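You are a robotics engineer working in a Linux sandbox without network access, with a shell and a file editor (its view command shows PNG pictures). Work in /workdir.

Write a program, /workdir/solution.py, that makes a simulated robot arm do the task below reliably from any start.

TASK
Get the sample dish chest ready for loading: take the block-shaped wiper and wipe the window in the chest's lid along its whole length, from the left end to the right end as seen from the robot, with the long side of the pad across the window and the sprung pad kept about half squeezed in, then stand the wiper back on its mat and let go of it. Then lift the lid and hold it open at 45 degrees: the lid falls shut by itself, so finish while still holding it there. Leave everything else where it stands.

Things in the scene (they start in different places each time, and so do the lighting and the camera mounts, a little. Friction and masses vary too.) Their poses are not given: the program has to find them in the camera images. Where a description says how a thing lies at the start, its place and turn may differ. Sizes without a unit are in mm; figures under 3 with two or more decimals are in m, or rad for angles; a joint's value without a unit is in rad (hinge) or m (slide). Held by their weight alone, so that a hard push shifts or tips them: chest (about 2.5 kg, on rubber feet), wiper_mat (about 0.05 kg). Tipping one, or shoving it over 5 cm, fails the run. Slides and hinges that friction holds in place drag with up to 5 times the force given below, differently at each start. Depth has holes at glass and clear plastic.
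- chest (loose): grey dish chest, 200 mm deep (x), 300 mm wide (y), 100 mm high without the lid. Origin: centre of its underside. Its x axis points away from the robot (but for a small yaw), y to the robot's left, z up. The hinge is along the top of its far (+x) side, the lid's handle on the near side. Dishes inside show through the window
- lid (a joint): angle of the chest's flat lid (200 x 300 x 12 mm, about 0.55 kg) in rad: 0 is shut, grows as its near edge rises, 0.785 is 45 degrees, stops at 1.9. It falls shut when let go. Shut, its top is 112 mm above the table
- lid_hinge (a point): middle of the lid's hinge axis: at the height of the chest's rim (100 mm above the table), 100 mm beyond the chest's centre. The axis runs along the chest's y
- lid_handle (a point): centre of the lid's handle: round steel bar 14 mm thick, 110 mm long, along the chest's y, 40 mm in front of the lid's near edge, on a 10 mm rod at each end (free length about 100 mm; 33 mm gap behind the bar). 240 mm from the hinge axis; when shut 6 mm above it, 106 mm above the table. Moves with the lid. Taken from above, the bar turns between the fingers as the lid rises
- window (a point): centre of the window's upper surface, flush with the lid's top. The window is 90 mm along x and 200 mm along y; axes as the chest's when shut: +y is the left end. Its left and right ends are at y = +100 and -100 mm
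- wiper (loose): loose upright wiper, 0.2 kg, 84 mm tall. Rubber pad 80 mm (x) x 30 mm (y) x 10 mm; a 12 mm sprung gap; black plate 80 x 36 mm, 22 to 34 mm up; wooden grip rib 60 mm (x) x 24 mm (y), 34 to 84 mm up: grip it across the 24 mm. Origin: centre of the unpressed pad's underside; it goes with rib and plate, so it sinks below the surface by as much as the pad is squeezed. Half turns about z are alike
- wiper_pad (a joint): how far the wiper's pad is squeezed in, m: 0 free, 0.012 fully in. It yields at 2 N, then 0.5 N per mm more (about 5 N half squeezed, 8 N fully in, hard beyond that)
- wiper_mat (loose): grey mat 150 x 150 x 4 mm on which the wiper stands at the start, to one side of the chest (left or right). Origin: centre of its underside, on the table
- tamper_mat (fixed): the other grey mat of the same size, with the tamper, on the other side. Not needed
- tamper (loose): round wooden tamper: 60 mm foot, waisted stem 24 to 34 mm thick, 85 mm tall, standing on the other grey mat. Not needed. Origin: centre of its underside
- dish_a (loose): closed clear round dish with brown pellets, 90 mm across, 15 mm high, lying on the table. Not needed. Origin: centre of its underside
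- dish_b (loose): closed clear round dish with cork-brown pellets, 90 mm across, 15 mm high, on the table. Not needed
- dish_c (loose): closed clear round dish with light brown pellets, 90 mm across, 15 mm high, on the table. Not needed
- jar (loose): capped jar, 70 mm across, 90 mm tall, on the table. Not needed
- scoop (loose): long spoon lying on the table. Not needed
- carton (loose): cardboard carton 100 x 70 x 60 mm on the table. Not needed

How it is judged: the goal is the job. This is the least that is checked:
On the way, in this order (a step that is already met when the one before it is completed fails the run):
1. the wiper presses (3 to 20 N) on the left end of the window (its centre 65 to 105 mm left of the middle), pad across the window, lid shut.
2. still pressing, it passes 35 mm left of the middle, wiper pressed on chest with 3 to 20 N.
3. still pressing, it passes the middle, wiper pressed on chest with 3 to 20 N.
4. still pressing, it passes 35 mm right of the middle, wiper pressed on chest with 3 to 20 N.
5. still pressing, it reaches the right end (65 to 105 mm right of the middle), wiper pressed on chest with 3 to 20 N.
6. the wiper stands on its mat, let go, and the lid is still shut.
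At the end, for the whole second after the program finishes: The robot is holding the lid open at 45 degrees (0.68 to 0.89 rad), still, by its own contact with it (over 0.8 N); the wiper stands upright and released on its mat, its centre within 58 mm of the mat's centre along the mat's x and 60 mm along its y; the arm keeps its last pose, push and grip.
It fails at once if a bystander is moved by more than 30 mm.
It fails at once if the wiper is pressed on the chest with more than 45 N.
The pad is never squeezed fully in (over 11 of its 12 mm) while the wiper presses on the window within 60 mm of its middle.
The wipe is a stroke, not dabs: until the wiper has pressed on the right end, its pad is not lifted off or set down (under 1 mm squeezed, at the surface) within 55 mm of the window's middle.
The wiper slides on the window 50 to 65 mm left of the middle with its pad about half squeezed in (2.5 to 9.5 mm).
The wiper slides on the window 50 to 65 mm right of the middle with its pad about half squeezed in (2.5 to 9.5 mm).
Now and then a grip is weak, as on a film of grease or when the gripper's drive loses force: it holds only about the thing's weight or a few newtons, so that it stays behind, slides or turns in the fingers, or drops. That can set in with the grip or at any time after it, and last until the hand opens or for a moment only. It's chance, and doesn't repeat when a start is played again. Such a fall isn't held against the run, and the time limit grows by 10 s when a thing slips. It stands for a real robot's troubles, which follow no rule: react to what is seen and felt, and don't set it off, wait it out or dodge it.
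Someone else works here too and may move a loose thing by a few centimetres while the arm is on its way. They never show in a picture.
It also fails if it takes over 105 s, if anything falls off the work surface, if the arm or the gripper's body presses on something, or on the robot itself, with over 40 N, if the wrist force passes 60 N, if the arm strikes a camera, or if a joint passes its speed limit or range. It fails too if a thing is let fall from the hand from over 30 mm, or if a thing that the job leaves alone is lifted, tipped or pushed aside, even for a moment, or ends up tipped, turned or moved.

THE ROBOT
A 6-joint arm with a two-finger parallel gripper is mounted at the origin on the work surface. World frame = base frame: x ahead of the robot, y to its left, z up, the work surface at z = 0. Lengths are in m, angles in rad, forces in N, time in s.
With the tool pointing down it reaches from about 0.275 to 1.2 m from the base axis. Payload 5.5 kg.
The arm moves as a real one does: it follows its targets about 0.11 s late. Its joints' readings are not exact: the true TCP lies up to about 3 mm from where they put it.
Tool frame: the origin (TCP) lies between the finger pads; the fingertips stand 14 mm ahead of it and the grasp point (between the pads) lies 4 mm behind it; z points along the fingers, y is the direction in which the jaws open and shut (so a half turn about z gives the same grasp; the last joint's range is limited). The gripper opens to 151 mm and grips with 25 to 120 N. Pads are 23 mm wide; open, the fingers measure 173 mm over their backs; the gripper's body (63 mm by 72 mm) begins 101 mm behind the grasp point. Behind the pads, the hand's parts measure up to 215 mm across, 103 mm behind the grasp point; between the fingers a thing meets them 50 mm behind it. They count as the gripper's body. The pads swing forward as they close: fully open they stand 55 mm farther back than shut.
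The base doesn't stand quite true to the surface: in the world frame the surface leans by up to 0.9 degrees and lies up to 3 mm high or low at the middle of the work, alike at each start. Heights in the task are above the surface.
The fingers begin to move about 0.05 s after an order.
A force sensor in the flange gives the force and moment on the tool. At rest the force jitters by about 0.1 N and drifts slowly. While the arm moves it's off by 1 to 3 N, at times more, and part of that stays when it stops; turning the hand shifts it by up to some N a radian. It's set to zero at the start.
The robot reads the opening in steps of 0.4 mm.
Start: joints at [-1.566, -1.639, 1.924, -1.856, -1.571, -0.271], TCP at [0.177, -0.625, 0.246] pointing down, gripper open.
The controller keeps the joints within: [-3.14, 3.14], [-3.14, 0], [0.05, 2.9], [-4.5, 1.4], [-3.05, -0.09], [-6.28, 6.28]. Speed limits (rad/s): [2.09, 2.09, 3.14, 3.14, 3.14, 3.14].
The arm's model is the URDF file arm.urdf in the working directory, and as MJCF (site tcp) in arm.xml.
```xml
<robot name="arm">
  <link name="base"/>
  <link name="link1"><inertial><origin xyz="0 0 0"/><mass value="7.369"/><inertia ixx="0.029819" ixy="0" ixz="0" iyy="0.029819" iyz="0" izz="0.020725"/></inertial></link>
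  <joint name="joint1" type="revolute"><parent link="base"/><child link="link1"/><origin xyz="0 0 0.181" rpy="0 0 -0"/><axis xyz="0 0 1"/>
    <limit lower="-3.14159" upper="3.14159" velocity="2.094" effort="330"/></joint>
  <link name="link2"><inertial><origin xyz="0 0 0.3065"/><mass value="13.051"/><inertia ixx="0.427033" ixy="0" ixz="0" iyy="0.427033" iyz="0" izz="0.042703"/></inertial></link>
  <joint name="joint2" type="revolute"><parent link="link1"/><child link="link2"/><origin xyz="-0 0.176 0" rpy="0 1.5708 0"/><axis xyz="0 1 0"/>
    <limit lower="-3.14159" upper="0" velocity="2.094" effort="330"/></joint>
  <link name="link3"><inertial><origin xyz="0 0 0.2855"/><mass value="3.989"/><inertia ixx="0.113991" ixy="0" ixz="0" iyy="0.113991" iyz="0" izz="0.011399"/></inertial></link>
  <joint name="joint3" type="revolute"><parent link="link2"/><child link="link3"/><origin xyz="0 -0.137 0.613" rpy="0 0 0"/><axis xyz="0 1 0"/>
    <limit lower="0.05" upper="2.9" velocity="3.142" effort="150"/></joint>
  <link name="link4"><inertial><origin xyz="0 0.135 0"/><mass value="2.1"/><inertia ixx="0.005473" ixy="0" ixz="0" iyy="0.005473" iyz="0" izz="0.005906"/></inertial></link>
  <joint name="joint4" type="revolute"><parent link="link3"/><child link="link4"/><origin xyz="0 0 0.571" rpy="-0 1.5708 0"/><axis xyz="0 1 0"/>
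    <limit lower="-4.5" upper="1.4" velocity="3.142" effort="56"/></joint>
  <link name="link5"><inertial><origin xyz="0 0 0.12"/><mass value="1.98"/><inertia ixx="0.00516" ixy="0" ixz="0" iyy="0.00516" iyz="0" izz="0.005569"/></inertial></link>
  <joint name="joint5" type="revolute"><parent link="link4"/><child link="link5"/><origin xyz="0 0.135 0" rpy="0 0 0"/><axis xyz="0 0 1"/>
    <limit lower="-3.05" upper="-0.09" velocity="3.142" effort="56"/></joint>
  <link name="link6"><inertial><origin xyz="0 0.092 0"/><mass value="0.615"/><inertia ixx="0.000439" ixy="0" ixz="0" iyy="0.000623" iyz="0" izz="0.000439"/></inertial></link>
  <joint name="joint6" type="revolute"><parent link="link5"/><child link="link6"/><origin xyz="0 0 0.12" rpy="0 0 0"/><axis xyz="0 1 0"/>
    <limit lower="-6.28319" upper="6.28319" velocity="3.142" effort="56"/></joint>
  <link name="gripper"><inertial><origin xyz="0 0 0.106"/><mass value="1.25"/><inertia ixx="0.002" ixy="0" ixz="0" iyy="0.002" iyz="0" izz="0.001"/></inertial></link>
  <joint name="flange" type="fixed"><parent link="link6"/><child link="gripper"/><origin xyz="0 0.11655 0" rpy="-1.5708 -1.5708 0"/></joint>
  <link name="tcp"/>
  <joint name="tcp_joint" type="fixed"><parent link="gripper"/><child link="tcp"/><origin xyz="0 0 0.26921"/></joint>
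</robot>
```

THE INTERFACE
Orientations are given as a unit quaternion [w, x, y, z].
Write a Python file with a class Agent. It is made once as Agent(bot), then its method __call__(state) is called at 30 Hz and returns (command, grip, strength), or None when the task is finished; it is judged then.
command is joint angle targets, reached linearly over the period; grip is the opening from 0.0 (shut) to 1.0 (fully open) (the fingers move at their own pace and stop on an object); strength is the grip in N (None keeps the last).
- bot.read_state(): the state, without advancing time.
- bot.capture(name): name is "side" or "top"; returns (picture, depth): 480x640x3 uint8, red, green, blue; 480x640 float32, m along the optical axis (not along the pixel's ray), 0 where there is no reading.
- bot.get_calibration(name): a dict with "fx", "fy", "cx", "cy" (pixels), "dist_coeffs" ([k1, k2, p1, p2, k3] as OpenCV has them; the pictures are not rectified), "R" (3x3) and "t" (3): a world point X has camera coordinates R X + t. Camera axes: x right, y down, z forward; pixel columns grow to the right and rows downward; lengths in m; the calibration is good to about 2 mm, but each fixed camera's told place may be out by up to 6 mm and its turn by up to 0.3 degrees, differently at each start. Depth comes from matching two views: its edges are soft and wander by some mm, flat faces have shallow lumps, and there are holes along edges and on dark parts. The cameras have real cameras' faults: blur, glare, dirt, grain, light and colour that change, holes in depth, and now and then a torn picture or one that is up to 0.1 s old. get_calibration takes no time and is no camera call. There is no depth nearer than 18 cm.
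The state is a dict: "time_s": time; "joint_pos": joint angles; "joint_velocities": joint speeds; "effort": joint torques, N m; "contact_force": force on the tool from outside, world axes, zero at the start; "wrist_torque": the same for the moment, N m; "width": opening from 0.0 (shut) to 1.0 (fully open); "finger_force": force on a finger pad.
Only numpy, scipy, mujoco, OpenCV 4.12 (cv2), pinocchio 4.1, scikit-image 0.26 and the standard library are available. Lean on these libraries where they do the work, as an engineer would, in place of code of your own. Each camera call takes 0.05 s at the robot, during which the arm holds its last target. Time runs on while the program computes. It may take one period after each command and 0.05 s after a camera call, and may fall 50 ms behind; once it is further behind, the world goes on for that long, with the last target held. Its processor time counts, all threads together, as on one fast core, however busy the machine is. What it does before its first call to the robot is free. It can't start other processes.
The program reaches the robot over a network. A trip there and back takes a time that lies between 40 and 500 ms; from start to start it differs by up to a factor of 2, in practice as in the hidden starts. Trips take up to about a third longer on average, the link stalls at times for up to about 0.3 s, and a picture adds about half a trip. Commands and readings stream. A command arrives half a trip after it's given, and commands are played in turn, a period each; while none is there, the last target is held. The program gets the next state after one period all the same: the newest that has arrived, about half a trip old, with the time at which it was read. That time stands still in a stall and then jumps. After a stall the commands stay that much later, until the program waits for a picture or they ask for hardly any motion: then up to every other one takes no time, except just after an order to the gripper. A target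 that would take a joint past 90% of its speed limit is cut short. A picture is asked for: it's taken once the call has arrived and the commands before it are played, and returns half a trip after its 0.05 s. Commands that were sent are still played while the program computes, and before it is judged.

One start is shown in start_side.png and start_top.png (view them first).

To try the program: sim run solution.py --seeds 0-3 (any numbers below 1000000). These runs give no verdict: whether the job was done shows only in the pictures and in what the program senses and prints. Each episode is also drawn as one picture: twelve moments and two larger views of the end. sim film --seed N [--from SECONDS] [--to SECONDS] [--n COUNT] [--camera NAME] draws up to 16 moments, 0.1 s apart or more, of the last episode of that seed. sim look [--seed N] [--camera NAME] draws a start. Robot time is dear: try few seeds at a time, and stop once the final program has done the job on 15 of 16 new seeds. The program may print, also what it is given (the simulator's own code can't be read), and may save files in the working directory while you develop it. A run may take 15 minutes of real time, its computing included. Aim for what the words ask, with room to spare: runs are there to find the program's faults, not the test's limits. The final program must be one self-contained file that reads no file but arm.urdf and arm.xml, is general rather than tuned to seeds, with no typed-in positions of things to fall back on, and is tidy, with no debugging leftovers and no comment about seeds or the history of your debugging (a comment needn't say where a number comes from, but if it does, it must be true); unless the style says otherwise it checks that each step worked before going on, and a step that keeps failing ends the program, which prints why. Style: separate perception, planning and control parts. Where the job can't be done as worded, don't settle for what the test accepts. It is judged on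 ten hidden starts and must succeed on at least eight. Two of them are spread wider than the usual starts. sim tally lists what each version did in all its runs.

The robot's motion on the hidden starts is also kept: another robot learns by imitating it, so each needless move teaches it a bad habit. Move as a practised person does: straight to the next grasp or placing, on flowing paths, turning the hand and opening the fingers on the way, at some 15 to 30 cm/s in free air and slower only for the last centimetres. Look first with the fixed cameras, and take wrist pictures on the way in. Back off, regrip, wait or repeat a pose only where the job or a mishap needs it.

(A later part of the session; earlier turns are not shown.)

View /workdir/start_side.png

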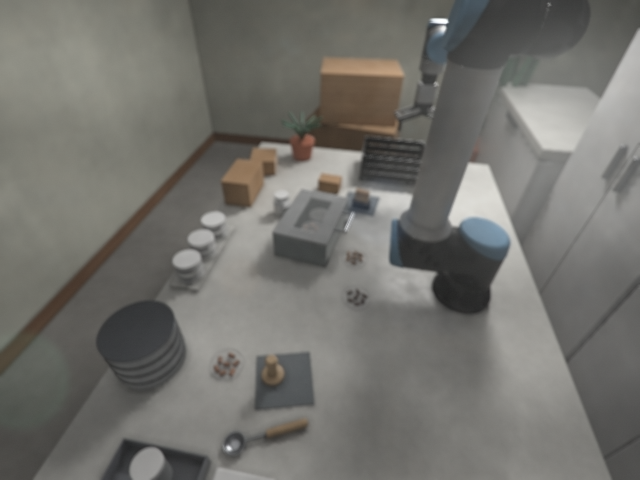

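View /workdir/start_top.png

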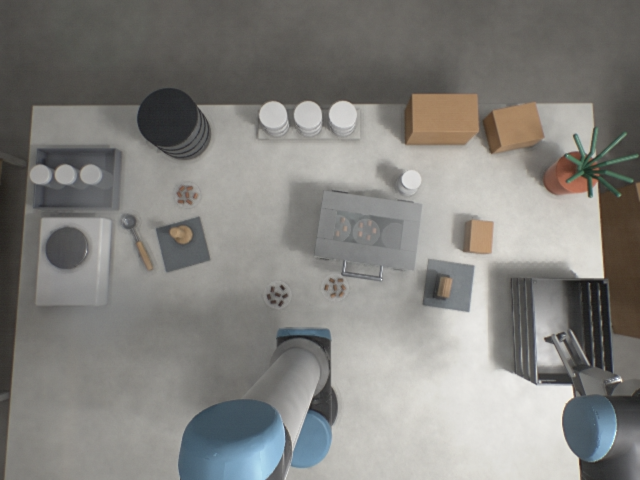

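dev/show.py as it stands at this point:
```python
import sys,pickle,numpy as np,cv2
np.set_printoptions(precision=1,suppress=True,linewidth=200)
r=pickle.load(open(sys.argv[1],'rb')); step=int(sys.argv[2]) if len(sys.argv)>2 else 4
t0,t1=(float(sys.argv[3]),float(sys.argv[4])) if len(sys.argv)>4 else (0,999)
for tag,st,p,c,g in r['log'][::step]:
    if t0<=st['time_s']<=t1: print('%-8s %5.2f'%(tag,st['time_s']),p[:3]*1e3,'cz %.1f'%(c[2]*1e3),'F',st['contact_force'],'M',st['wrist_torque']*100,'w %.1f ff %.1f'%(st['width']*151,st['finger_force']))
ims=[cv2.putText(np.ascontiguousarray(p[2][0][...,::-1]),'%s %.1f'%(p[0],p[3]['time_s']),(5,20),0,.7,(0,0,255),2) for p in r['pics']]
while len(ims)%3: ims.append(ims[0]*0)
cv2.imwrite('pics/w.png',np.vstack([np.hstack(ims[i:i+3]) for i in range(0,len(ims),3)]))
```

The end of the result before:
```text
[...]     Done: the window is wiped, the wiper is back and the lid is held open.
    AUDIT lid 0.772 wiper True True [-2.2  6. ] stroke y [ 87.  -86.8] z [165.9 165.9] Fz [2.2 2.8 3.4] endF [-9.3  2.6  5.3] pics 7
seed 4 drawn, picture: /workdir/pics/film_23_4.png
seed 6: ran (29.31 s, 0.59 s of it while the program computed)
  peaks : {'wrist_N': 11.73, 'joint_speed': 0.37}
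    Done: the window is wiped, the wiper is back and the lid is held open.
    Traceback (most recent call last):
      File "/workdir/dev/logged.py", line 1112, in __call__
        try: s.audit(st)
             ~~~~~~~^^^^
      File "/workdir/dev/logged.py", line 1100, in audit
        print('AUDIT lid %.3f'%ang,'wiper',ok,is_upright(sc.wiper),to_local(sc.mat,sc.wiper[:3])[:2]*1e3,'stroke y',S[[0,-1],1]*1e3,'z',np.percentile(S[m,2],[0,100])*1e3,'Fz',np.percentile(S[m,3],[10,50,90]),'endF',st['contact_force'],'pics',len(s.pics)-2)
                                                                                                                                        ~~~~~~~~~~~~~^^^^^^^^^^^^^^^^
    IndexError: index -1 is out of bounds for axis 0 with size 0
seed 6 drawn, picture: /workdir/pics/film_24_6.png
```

```bash
cd /workdir; wc -l solution.py; for s in 2 3 4 6; do echo == $s; cat data/r$s.txt; done; python dev/show.py data/r6.pkl 5 8 15 | cut -c1-140;  python dev/show.py data/r3.pkl 3 7.5 11.5
```

View /workdir/pics/w.png

```text
1063 solution.py
== 2
0.4  top
0.8  side
  best ['0.99'] [607.1  68.6   0.    0.    0.   -9.3]
  best ['0.98'] [608.8  72.4   0.    0.    0.   -8.9]
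  best ['0.98', '0.50', '0.37'] [ 435.6 -222.     4.     0.     0.    59.1]
  match_mat ('0.69', ([ 435.6, -237. ,    4. ,    0. ,    0. ,  -15. ])) (0.07s)
3.9 take_wiper/move side
  sighting_error [9.9 0.4 0. ] (0.00s)
  best ['0.98'] [597.8  70.    0.    0.    0.   -9. ]
  best ['0.96'] [ 426.9 -222.8    4.     0.     0.    61.7]
8.7 wipe/carry_over/move side
  sighting_error [-1.9  2.4  0. ] (0.00s)
  best ['0.98'] [599.4  67.9   0.    0.    0.   -9. ]
  best ['0.98'] [608.1 156.4 150.5   0.    0.4 171. ]
  held_wiper [  3.4  -0.  -59.5   0.    0.4  -0. ] (0.01s)
  find_contact ((170.6), (-2.05)) (0.00s)
15.1 return_wiper/carry_over/move side
  sighting_error [-0.1 -0.4  0. ] (0.00s)
  best ['0.98'] [616.8  59.1   0.    0.    0.   -9.2]
  best ['0.98', '0.98', '0.98'] [616.8  59.1   0.    0.    0.   -9.2]
  best ['0.93'] [ 426.7 -240.6   44.4   -0.    -0.  -142.2]
  held_wiper [  1.3   0.  -57.6  -0.   -0.    0. ] (0.02s)
  match_mat ('0.54', ([ 427.8, -239.5,    4. ,    0. ,    0. ,  -15. ])) (0.06s)
  find_contact ((63.4), (-1.66)) (0.00s)
19.9 open_lid side
  sighting_error [-0.7 -0.1  0. ] (0.00s)
  best ['0.98'] [617.1  58.9   0.    0.    0.   -9.3]
  best ['0.97'] [ 430.1 -239.7    4.     0.     0.  -142.2]
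24.1 audit top
24.4 audit side
  best ['0.97', '0.97', '0.65'] [ 428.1 -240.2    4.     0.     0.    38.5]
  match_mat ('0.61', ([ 425.4, -239.4,    4. ,    0. ,    0. ,  -15. ])) (0.07s)
== 3
0.3  top
0.7  side
  best ['0.99'] [576.5 -45.4   0.    0.    0.    2. ]
  best ['0.99'] [574.2 -42.3   0.    0.    0.    1.9]
  best ['0.95', '0.38', '0.28'] [ 442.9 -339.3    4.     0.     0.    75. ]
  match_mat ('0.58', ([ 439.9, -363.3,    4. ,    0. ,    0. ,  -12. ])) (0.07s)
3.5 take_wiper/move side
  sighting_error [ 2.7 -0.4  0. ] (0.00s)
  best ['0.99'] [572.7 -43.8   0.    0.    0.    1.7]
  best ['0.95'] [ 440.1 -338.1    4.     0.     0.    79.1]
8.1 wipe/carry_over/move side
  sighting_error [-1.1  0.4  0. ] (0.00s)
  best ['0.98'] [560.8 -22.2   0.    0.    0.    1.8]
  best ['0.99', '0.99', '0.99'] [560.8 -22.3   0.    0.    0.    1.8]
  best ['0.89'] [ 573.3   43.2  149.6    0.    -0.1 -178.3]
  held_wiper [ -3.3  -0.  -60.4   0.   -0.1   0. ] (0.02s)
  find_contact ((173.3), (-2.48)) (0.00s)
14.5 return_wiper/carry_over/move side
  sighting_error [ 0.2 -0.3  0. ] (0.00s)
  best ['0.99'] [560.8 -22.1   0.    0.    0.    1.8]
  best ['0.94'] [ 438.  -363.6   46.6    0.    -2.6 -131.4]
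  held_wiper [  0.6   0.  -55.4  -0.   -2.6   0. ] (0.01s)
  match_mat ('0.47', ([ 438.2, -357. ,    4. ,    0. ,    0. ,  -12. ])) (0.06s)
  find_contact ((62.7), (-2.36)) (0.00s)
19.2 open_lid side
  sighting_error [1.7 1.7 0. ] (0.00s)
  best ['0.99'] [559.4 -23.6   0.    0.    0.    1.8]
  best ['0.00'] [ 427.9 -345.3    4.     0.     0.  -120.8]
19.6 open_lid top
  best ['0.80', '0.76', '0.69'] [ 438.2 -359.5    4.     0.     0.    48.3]
21.5 recover/rise/move top
21.9 recover/rise/move side
  best ['0.99'] [559.3 -23.7   0.    0.    0.    1.6]
  best ['0.95', '0.94', '0.62'] [ 438.3 -358.7    4.     0.     0.    51.3]
  match_mat ('0.55', ([ 436.5, -364.7,    4. ,    0. ,    0. ,  -12. ])) (0.07s)
23.6 open_lid side
  sighting_error [-1.5  0.2  0. ] (0.00s)
  best ['0.99'] [560.8 -24.4   0.    0.    0.    1.8]
  best ['0.00'] [ 423.4 -347.2    4.     0.     0.    63. ]
24.0 open_lid top
  best ['0.81', '0.73', '0.70'] [ 440.7 -359.8    4.     0.     0.    48.8]
28.4 audit top
28.8 audit side
  best ['0.95', '0.95', '0.62'] [ 440.9 -359.9    4.     0.     0.    49.8]
  match_mat ('0.61', ([ 438.1, -364.9,    4. ,    0. ,    0. ,  -12. ])) (0.07s)
== 4
0.3  top
0.8  side
  best ['0.99'] [618.  -33.4   0.    0.    0.  -10.1]
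  best ['0.98'] [623.1 -37.9   0.    0.    0.   -9.7]
  best ['0.93', '0.42', '0.30'] [ 461.9 -385.7    4.     0.     0.    61.1]
  match_mat ('0.63', ([ 440.9, -376.7,    4. ,    0. ,    0. ,  -12. ])) (0.07s)
3.6 take_wiper/move side
  sighting_error [ 3.5 -3.9  0. ] (0.00s)
  best ['0.98'] [617.4 -31.5   0.    0.    0.   -9.6]
  best ['0.84'] [ 463.1 -374.1    4.     0.     0.    72.5]
8.6 wipe/carry_over/move side
  sighting_error [-2.8  2.6  0. ] (0.00s)
  best ['0.98'] [619.7 -34.3   0.    0.    0.   -9.3]
  best ['0.92'] [629.9  54.6 149.5  -0.   -0.1 170.4]
  held_wiper [  2.   -0.  -60.5  -0.   -0.1   0. ] (0.02s)
  find_contact ((171.7), (-1.88)) (0.00s)
15.1 return_wiper/carry_over/move side
  sighting_error [ 1.8 -2.3  0. ] (0.00s)
  best ['0.98'] [618.4 -31.7   0.    0.    0.   -9.6]
  best ['0.81'] [ 439.7 -375.7   43.3   -0.    -1.8 -142.5]
  best ['0.83', '0.82', '0.82'] [ 439.7 -375.7   42.6   -0.    -0.7 -142.5]
  held_wiper [  0.6  -0.  -59.4  -0.   -0.7   0. ] (0.12s)
  match_mat ('0.52', ([ 435.3, -367. ,    4. ,    0. ,    0. ,   -9. ])) (0.06s)
  find_contact ((63.1), (-1.93)) (0.00s)
20.1 open_lid side
  sighting_error [0.3 3.4 0. ] (0.00s)
  best ['0.98'] [617.8 -35.3   0.    0.    0.   -9.5]
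  best ['0.79'] [ 436.6 -367.1    4.     0.     0.  -148.3]
20.5 open_lid top
  best ['0.86', '0.86', '0.77'] [ 431.6 -366.9    4.     0.     0.    39.3]
25.1 audit top
25.5 audit side
  best ['0.90', '0.90', '0.79'] [ 431.2 -367.1    4.     0.     0.    37.9]
  match_mat ('0.60', ([ 432.1, -373.4,    4. ,    0. ,    0. ,  -12. ])) (0.08s)
== 6
0.3  top
0.7  side
  best ['0.98'] [564.8  44.7   0.    0.    0.   -2.7]
  best ['1.00'] [562.8  48.3   0.    0.    0.   -2.9]
  best ['0.97', '0.43', '0.41'] [424.8 436.7   4.    0.    0.   13.3]
  match_mat ('0.72', ([415.8, 415.7,   4. ,   0. ,   0. ,  -6. ])) (0.07s)
6.3 take_wiper/move side
  sighting_error [0.7 4.1 0. ] (0.00s)
  best ['0.98'] [564.3  41.5   0.    0.    0.   -3. ]
  best ['0.92'] [428.6 432.8   4.    0.    0.   13.4]
10.7 wipe/carry_over/move side
  sighting_error [ 0.2 -0.2  0. ] (0.00s)
  best ['0.99'] [563.5  42.2   0.    0.    0.   -2.8]
  best ['0.91'] [567.7 128.4 146.7  -0.    1.6  -3. ]
  held_wiper [ -1.1   0.  -63.3  -0.    1.6   0. ] (0.01s)
  find_contact ((175.2), (-1.81)) (0.00s)
18.0 return_wiper/carry_over/move side
  sighting_error [1.5 0.9 0. ] (0.01s)
  best ['0.99'] [561.2  41.2   0.    0.    0.   -3. ]
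  best ['0.98'] [416.3 410.1  43.9   0.    0.2 -49.6]
  held_wiper [  2.3   0.  -58.1  -0.    0.2   0. ] (0.02s)
  match_mat ('0.62', ([413.4, 413.8,   4. ,   0. ,   0. ,  -6. ])) (0.06s)
  find_contact ((67.7), (-1.73)) (0.00s)
22.9 open_lid side
  sighting_error [-0.9 -0.5  0. ] (0.00s)
  best ['0.99'] [562.4  41.9   0.    0.    0.   -2.8]
  best ['0.98'] [414.8 412.1   4.    0.    0.  -50.2]
27.2 audit top
27.6 audit side
  best ['0.97', '0.97', '0.59'] [413.6 412.6   4.    0.    0.  130.3]
  match_mat ('0.75', ([414.3, 411.3,   4. ,   0. ,   0. ,  -6. ])) (0.08s)
wipe/carry_over/move  8.09 [424.  432.6  62. ] cz 77.0 F [-5.6 -2.1  0.6] M [ -7.6  24.6 -14.8] w 22.8 ff 41.1
wipe/carry_over/move  8.24 [424.  432.6  62.4] cz 112.0 F [-5.2 -1.8 -0.3] M [  6.5  12.1 -14.7] w 22.8 ff 41.1
wipe/carry_over/move  8.42 [423.5 432.3  70.6] cz 156.2 F [-5.7 -1.3 -4.1] M [ -3.3  19.7 -16.1] w 22.8 ff 40.7
wipe/carry_over/move  8.59 [423.6 432.3 100.5] cz 192.6 F [-6.2 -2.4 -3.4] M [ -3.9  19.2 -16.1] w 22.8 ff 40.7
wipe/carry_over/move  8.73 [424.2 432.6 135.6] cz 208.3 F [-5.6 -1.6  3.1] M [  3.5  12.5 -16.2] w 22.8 ff 40.8
wipe/carry_over/move  8.93 [425.5 429.4 176. ] cz 210.0 F [-6.9 -0.6 -1.3] M [ 18.8  28.8 -14.4] w 22.8 ff 40.7
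wipe/carry_over/move  9.09 [434.  412.5 202.2] cz 210.0 F [-6.  -0.2 -0.8] M [ 23.6  33.9 -16.9] w 22.8 ff 40.7
wipe/carry_over/move  9.20 [443.8 391.7 208.4] cz 210.0 F [-6.1 -1.9  0. ] M [ 10.9  27.6 -16. ] w 22.8 ff 40.7
wipe/carry_over/move  9.43 [469.  338.3 209.8] cz 210.0 F [-4.9 -1.8 -2.7] M [ -5.8  19.  -13.9] w 22.8 ff 40.7
wipe/carry_over/move  9.58 [487.3 299.7 209.8] cz 210.0 F [-5.4 -1.1 -3.1] M [ -1.   19.1 -14.7] w 22.8 ff 40.7
wipe/carry_over/move  9.74 [505.7 261.1 209.8] cz 210.0 F [-5.7 -2.4 -1.2] M [ -4.   18.6 -12.3] w 22.8 ff 40.7
wipe/carry_over/move  9.92 [526.  218.5 209.8] cz 210.0 F [-6.2 -0.  -0.9] M [ -0.8  17.3 -13.5] w 23.2 ff 20.1
wipe/carry_over/move 10.09 [545.9 176.5 209.8] cz 210.0 F [-5.9 -1.  -1.2] M [-11.8  14.5 -14.1] w 22.5 ff 45.7
wipe/press/move 10.76 [568.6 128.4 209.8] cz 209.6 F [-5.6 -1.  -2. ] M [ -2.2  19.4 -12. ] w 22.5 ff 45.7
wipe/press/move 10.95 [568.6 128.4 209.8] cz 198.9 F [-5.5 -0.7 -2.1] M [ -1.9  20.  -12.8] w 22.5 ff 45.8
wipe/press/move 11.12 [568.6 128.4 209.6] cz 182.0 F [-5.2 -0.7 -1.5] M [ -3.1  19.9 -12.4] w 22.5 ff 45.7
wipe/press/move 11.27 [568.7 128.5 204.7] cz 175.2 F [-5.1 -1.8 -0.9] M [ -2.3  16.2 -11.7] w 22.5 ff 45.8
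wipe/press/move 11.45 [567.9 128.9 187.2] cz 171.8 F [-5.2 -1.  -2.5] M [ -1.8  18.6 -11.1] w 22.5 ff 45.8
wipe/press/move 11.62 [567.4 129.1 176.6] cz 168.5 F [-5.1 -1.1 -2.4] M [ -1.9  19.3 -11.1] w 22.5 ff 45.8
wipe/press/move 11.72 [567.5 129.1 174. ] cz 167.0 F [-6.3 -1.   1.3] M [ -3.4  87.2 -12.7] w 22.5 ff 46.2
wipe/press/settle 11.95 [567.5 129.1 170. ] cz 167.0 F [-8.4 -1.7  2.4] M [ -6.7 153.1 -13. ] w 22.5 ff 46.5
wipe/stroke 12.11 [567.5 129.1 167.6] cz 167.0 F [-9.6 -1.4  3.7] M [-12.4 177.9 -14. ] w 22.5 ff 46.6
wipe/stroke 12.22 [567.5 129.1 167. ] cz 168.2 F [-9.7 -1.6  4.1] M [-13.5 186.5 -13.2] w 22.5 ff 46.7
wipe/stroke 12.44 [567.5 129.1 167. ] cz 169.2 F [-9.8 -1.9  4.4] M [-16.3 192.5 -13.1] w 22.5 ff 46.7
wipe/stroke 12.61 [567.5 129.1 167.2] cz 169.2 F [-9.5 -1.8  4. ] M [ -6.6 182.1 -12.4] w 22.5 ff 46.7
wipe/stroke 12.77 [567.6 126.1 168.8] cz 169.2 F [-5.8  2.5  3. ] M [160.8  24.9   2.5] w 22.5 ff 46.6
wipe/stroke 12.93 [567.2 112.5 169.4] cz 169.2 F [-4.8  2.4  3.1] M [133.2  -5.7   0.6] w 22.5 ff 46.6
wipe/stroke 13.07 [566.5  98.5 169.4] cz 169.2 F [-4.2  1.9  2.3] M [130.   -3.3  -0.6] w 22.5 ff 46.6
wipe/stroke 13.27 [565.5  79.4 169.4] cz 169.1 F [-5.6  1.7  1.8] M [128.5  -5.1  -0.6] w 22.5 ff 46.6
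wipe/stroke 13.43 [564.7  62.7 169.4] cz 169.0 F [-5.9  2.   2.3] M [129.2  -5.   -0.3] w 22.5 ff 46.6
wipe/stroke 13.57 [564.   49.4 169.4] cz 168.9 F [-5.4  1.8  2.9] M [126.7  -4.1   0.4] w 22.5 ff 46.5
wipe/stroke 13.77 [563.   29.4 169.3] cz 168.8 F [-5.   2.5  3.4] M [128.6  -3.5  -0.4] w 22.5 ff 46.5
wipe/stroke 13.93 [562.2  12.8 169.2] cz 168.8 F [-5.3  2.   1.7] M [130.8  -4.4  -1.1] w 22.5 ff 46.5
wipe/stroke 14.07 [561.6  -0.6 169.1] cz 168.8 F [-5.2  2.   2.5] M [131.9  -6.   -0.7] w 22.5 ff 46.5
wipe/stroke/settle 14.28 [560.5 -22.2 169. ] cz 168.8 F [-5.4  2.2  3. ] M [131.2  -5.8   0.1] w 22.5 ff 46.5
return_wiper/carry_over/move 14.44 [559.8 -37.1 169. ] cz 169.0 F [-5.5  2.3  2. ] M [115.8  -4.3  -1.8] w 22.5 ff 46.5
return_wiper/carry_over/move 14.59 [559.4 -43.7 169. ] cz 175.5 F [-4.9  1.8  2.9] M [118.8  -4.6  -1.2] w 22.5 ff 46.5
return_wiper/carry_over/move 14.59 [559.4 -43.7 169. ] cz 194.3 F [-4.9  1.8  2.9] M [118.8  -4.6  -1.2] w 22.5 ff 46.5
return_wiper/carry_over/move 14.95 [559.4 -44.4 169.5] cz 208.1 F [-5.   1.7  2.7] M [125.3 -11.9  -0.8] w 22.5 ff 46.5
wipe/carry_over/move  7.56 [558.8  10.1 209.8] cz 210.0 F [ 0.8 -2.9 -2.9] M [ 7.1 -1.5  3.1] w 22.8 ff 40.5
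wipe/press/move  8.14 [569.9  43.2 209.8] cz 209.9 F [-0.4 -2.6 -2.3] M [-1.6  2.2  2.8] w 22.8 ff 40.5
wipe/press/move  8.30 [569.9  43.2 209.8] cz 207.9 F [-0.4 -2.7 -2.4] M [-1.6  2.8  2.2] w 22.8 ff 40.5
wipe/press/move  8.39 [569.9  43.2 209.8] cz 201.2 F [-0.3 -3.  -2.5] M [-1.9  2.8  1.7] w 22.8 ff 40.5
wipe/press/move  8.50 [569.9  43.2 209.7] cz 192.6 F [-0.5 -3.1 -2.5] M [-4.4  1.8  2.8] w 22.8 ff 40.5
wipe/press/move  8.60 [569.5  44.  208.6] cz 184.1 F [-0.2 -2.3 -2.8] M [1.6 5.4 1.5] w 22.8 ff 40.5
wipe/press/move  8.70 [568.5  46.  205.6] cz 178.1 F [ 0.1 -3.1 -1.4] M [-14.7  -5.3   1.7] w 22.8 ff 40.5
wipe/press/move  8.77 [566.9  49.  201.2] cz 175.3 F [-0.3 -2.6 -2.1] M [-7.7 -1.5  2.6] w 22.8 ff 40.5
wipe/press/move  8.88 [563.3  55.  192.2] cz 173.3 F [-0.8 -3.3 -2.3] M [-1.9  3.   1.6] w 22.8 ff 40.5
wipe/press/move  8.97 [560.3  60.3 184.1] cz 171.3 F [ 1.1 -2.6 -2.7] M [7.5 4.1 1.7] w 22.8 ff 40.5
wipe/press/move  9.07 [558.3  63.6 178.2] cz 169.3 F [-0.3 -1.3 -3.2] M [8.7 8.7 1.1] w 22.8 ff 40.5
wipe/press/move  9.18 [557.8  64.5 175.2] cz 167.7 F [-0.3 -2.6 -2.3] M [1.7 5.  2.2] w 22.8 ff 40.5
wipe/press/move  9.30 [557.8  64.7 172.6] cz 167.0 F [-0.5 -2.3 -0.4] M [ 4.2 -9.2  2.8] w 22.8 ff 40.8
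wipe/press/settle  9.38 [558.   64.7 171.3] cz 167.0 F [-1.2 -1.9  0.4] M [16.1 31.7 -0.6] w 22.8 ff 41.0
wipe/press/settle  9.47 [558.   64.7 169.5] cz 167.0 F [-1.2 -2.   1.7] M [22.8 38.   1.4] w 22.8 ff 41.1
wipe/press/settle  9.59 [558.1  64.7 167.7] cz 167.0 F [-1.3 -1.9  2.5] M [28.  42.8 -0.2] w 22.8 ff 41.2
wipe/stroke  9.68 [558.1  64.7 167.2] cz 167.1 F [-1.1 -1.5  2.4] M [28.3 49.2  0.9] w 22.8 ff 41.2
wipe/stroke  9.80 [558.1  64.7 167.2] cz 167.2 F [-1.1 -1.8  2.7] M [28.9 56.6  1.4] w 22.8 ff 41.2
wipe/stroke  9.88 [558.1  64.7 167.2] cz 167.3 F [-1.6 -1.7  2.7] M [29.6 57.6  0.6] w 22.8 ff 41.2
wipe/stroke  9.97 [558.1  64.6 167.2] cz 167.3 F [-1.3 -0.6  2.5] M [56.6 56.2 -0.4] w 22.8 ff 41.3
wipe/stroke 10.08 [558.2  62.8 167.3] cz 167.3 F [-0.3  1.7  1.9] M [137.4  13.5  -3. ] w 22.8 ff 41.2
wipe/stroke 10.20 [558.5  55.4 167.5] cz 167.3 F [-0.5  1.   2.5] M [128.9   4.6  -4.1] w 22.8 ff 41.2
wipe/stroke 10.26 [558.7  50.1 167.5] cz 167.3 F [ 0.2 -0.4  2.7] M [122.3   3.8  -3.5] w 22.8 ff 41.2
wipe/stroke 10.38 [559.1  37.8 167.5] cz 167.3 F [-0.3  1.2  1.8] M [118.8   2.9  -4.5] w 22.8 ff 41.2
wipe/stroke 10.50 [559.5  26.1 167.5] cz 167.3 F [-0.9  0.6  3.3] M [118.1   4.   -4.1] w 22.8 ff 41.2
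wipe/stroke 10.59 [559.8  16.9 167.5] cz 167.3 F [-0.3  0.5  2. ] M [117.4   4.5  -4.7] w 22.8 ff 41.2
wipe/stroke 10.68 [560.1   7.8 167.5] cz 167.3 F [-0.4  0.3  1.3] M [117.1   4.5  -3.4] w 22.8 ff 41.2
wipe/stroke 10.80 [560.4  -3.9 167.5] cz 167.3 F [-0.5  0.8  2.2] M [117.5   3.7  -4.7] w 22.8 ff 41.2
wipe/stroke 10.84 [560.6  -8.1 167.5] cz 167.2 F [-0.   1.   1.6] M [117.6   4.3  -5.2] w 22.8 ff 41.2
wipe/stroke 10.97 [561.  -21.4 167.5] cz 167.2 F [0.6 0.4 1.9] M [116.7   3.9  -4.5] w 22.8 ff 41.2
wipe/stroke 11.08 [561.3 -32.2 167.4] cz 167.2 F [0.3 1.3 1.2] M [116.6   3.8  -4.1] w 22.8 ff 41.1
wipe/stroke 11.20 [561.7 -43.9 167.4] cz 167.2 F [0.3 1.3 2.2] M [116.8   3.3  -3.7] w 22.8 ff 41.1
wipe/stroke 11.29 [562.  -52.6 167.4] cz 167.2 F [-0.7 -1.4  1.7] M [78.4  4.2 -4.7] w 22.8 ff 41.1
wipe/stroke 11.38 [562.2 -59.  167.4] cz 167.2 F [0.  1.4 2.4] M [129.1   3.6  -3.9] w 22.8 ff 41.1
wipe/stroke 11.49 [562.5 -69.  167.4] cz 167.2 F [-0.7  0.4  1.9] M [118.8   4.7  -4.7] w 22.8 ff 41.1
```

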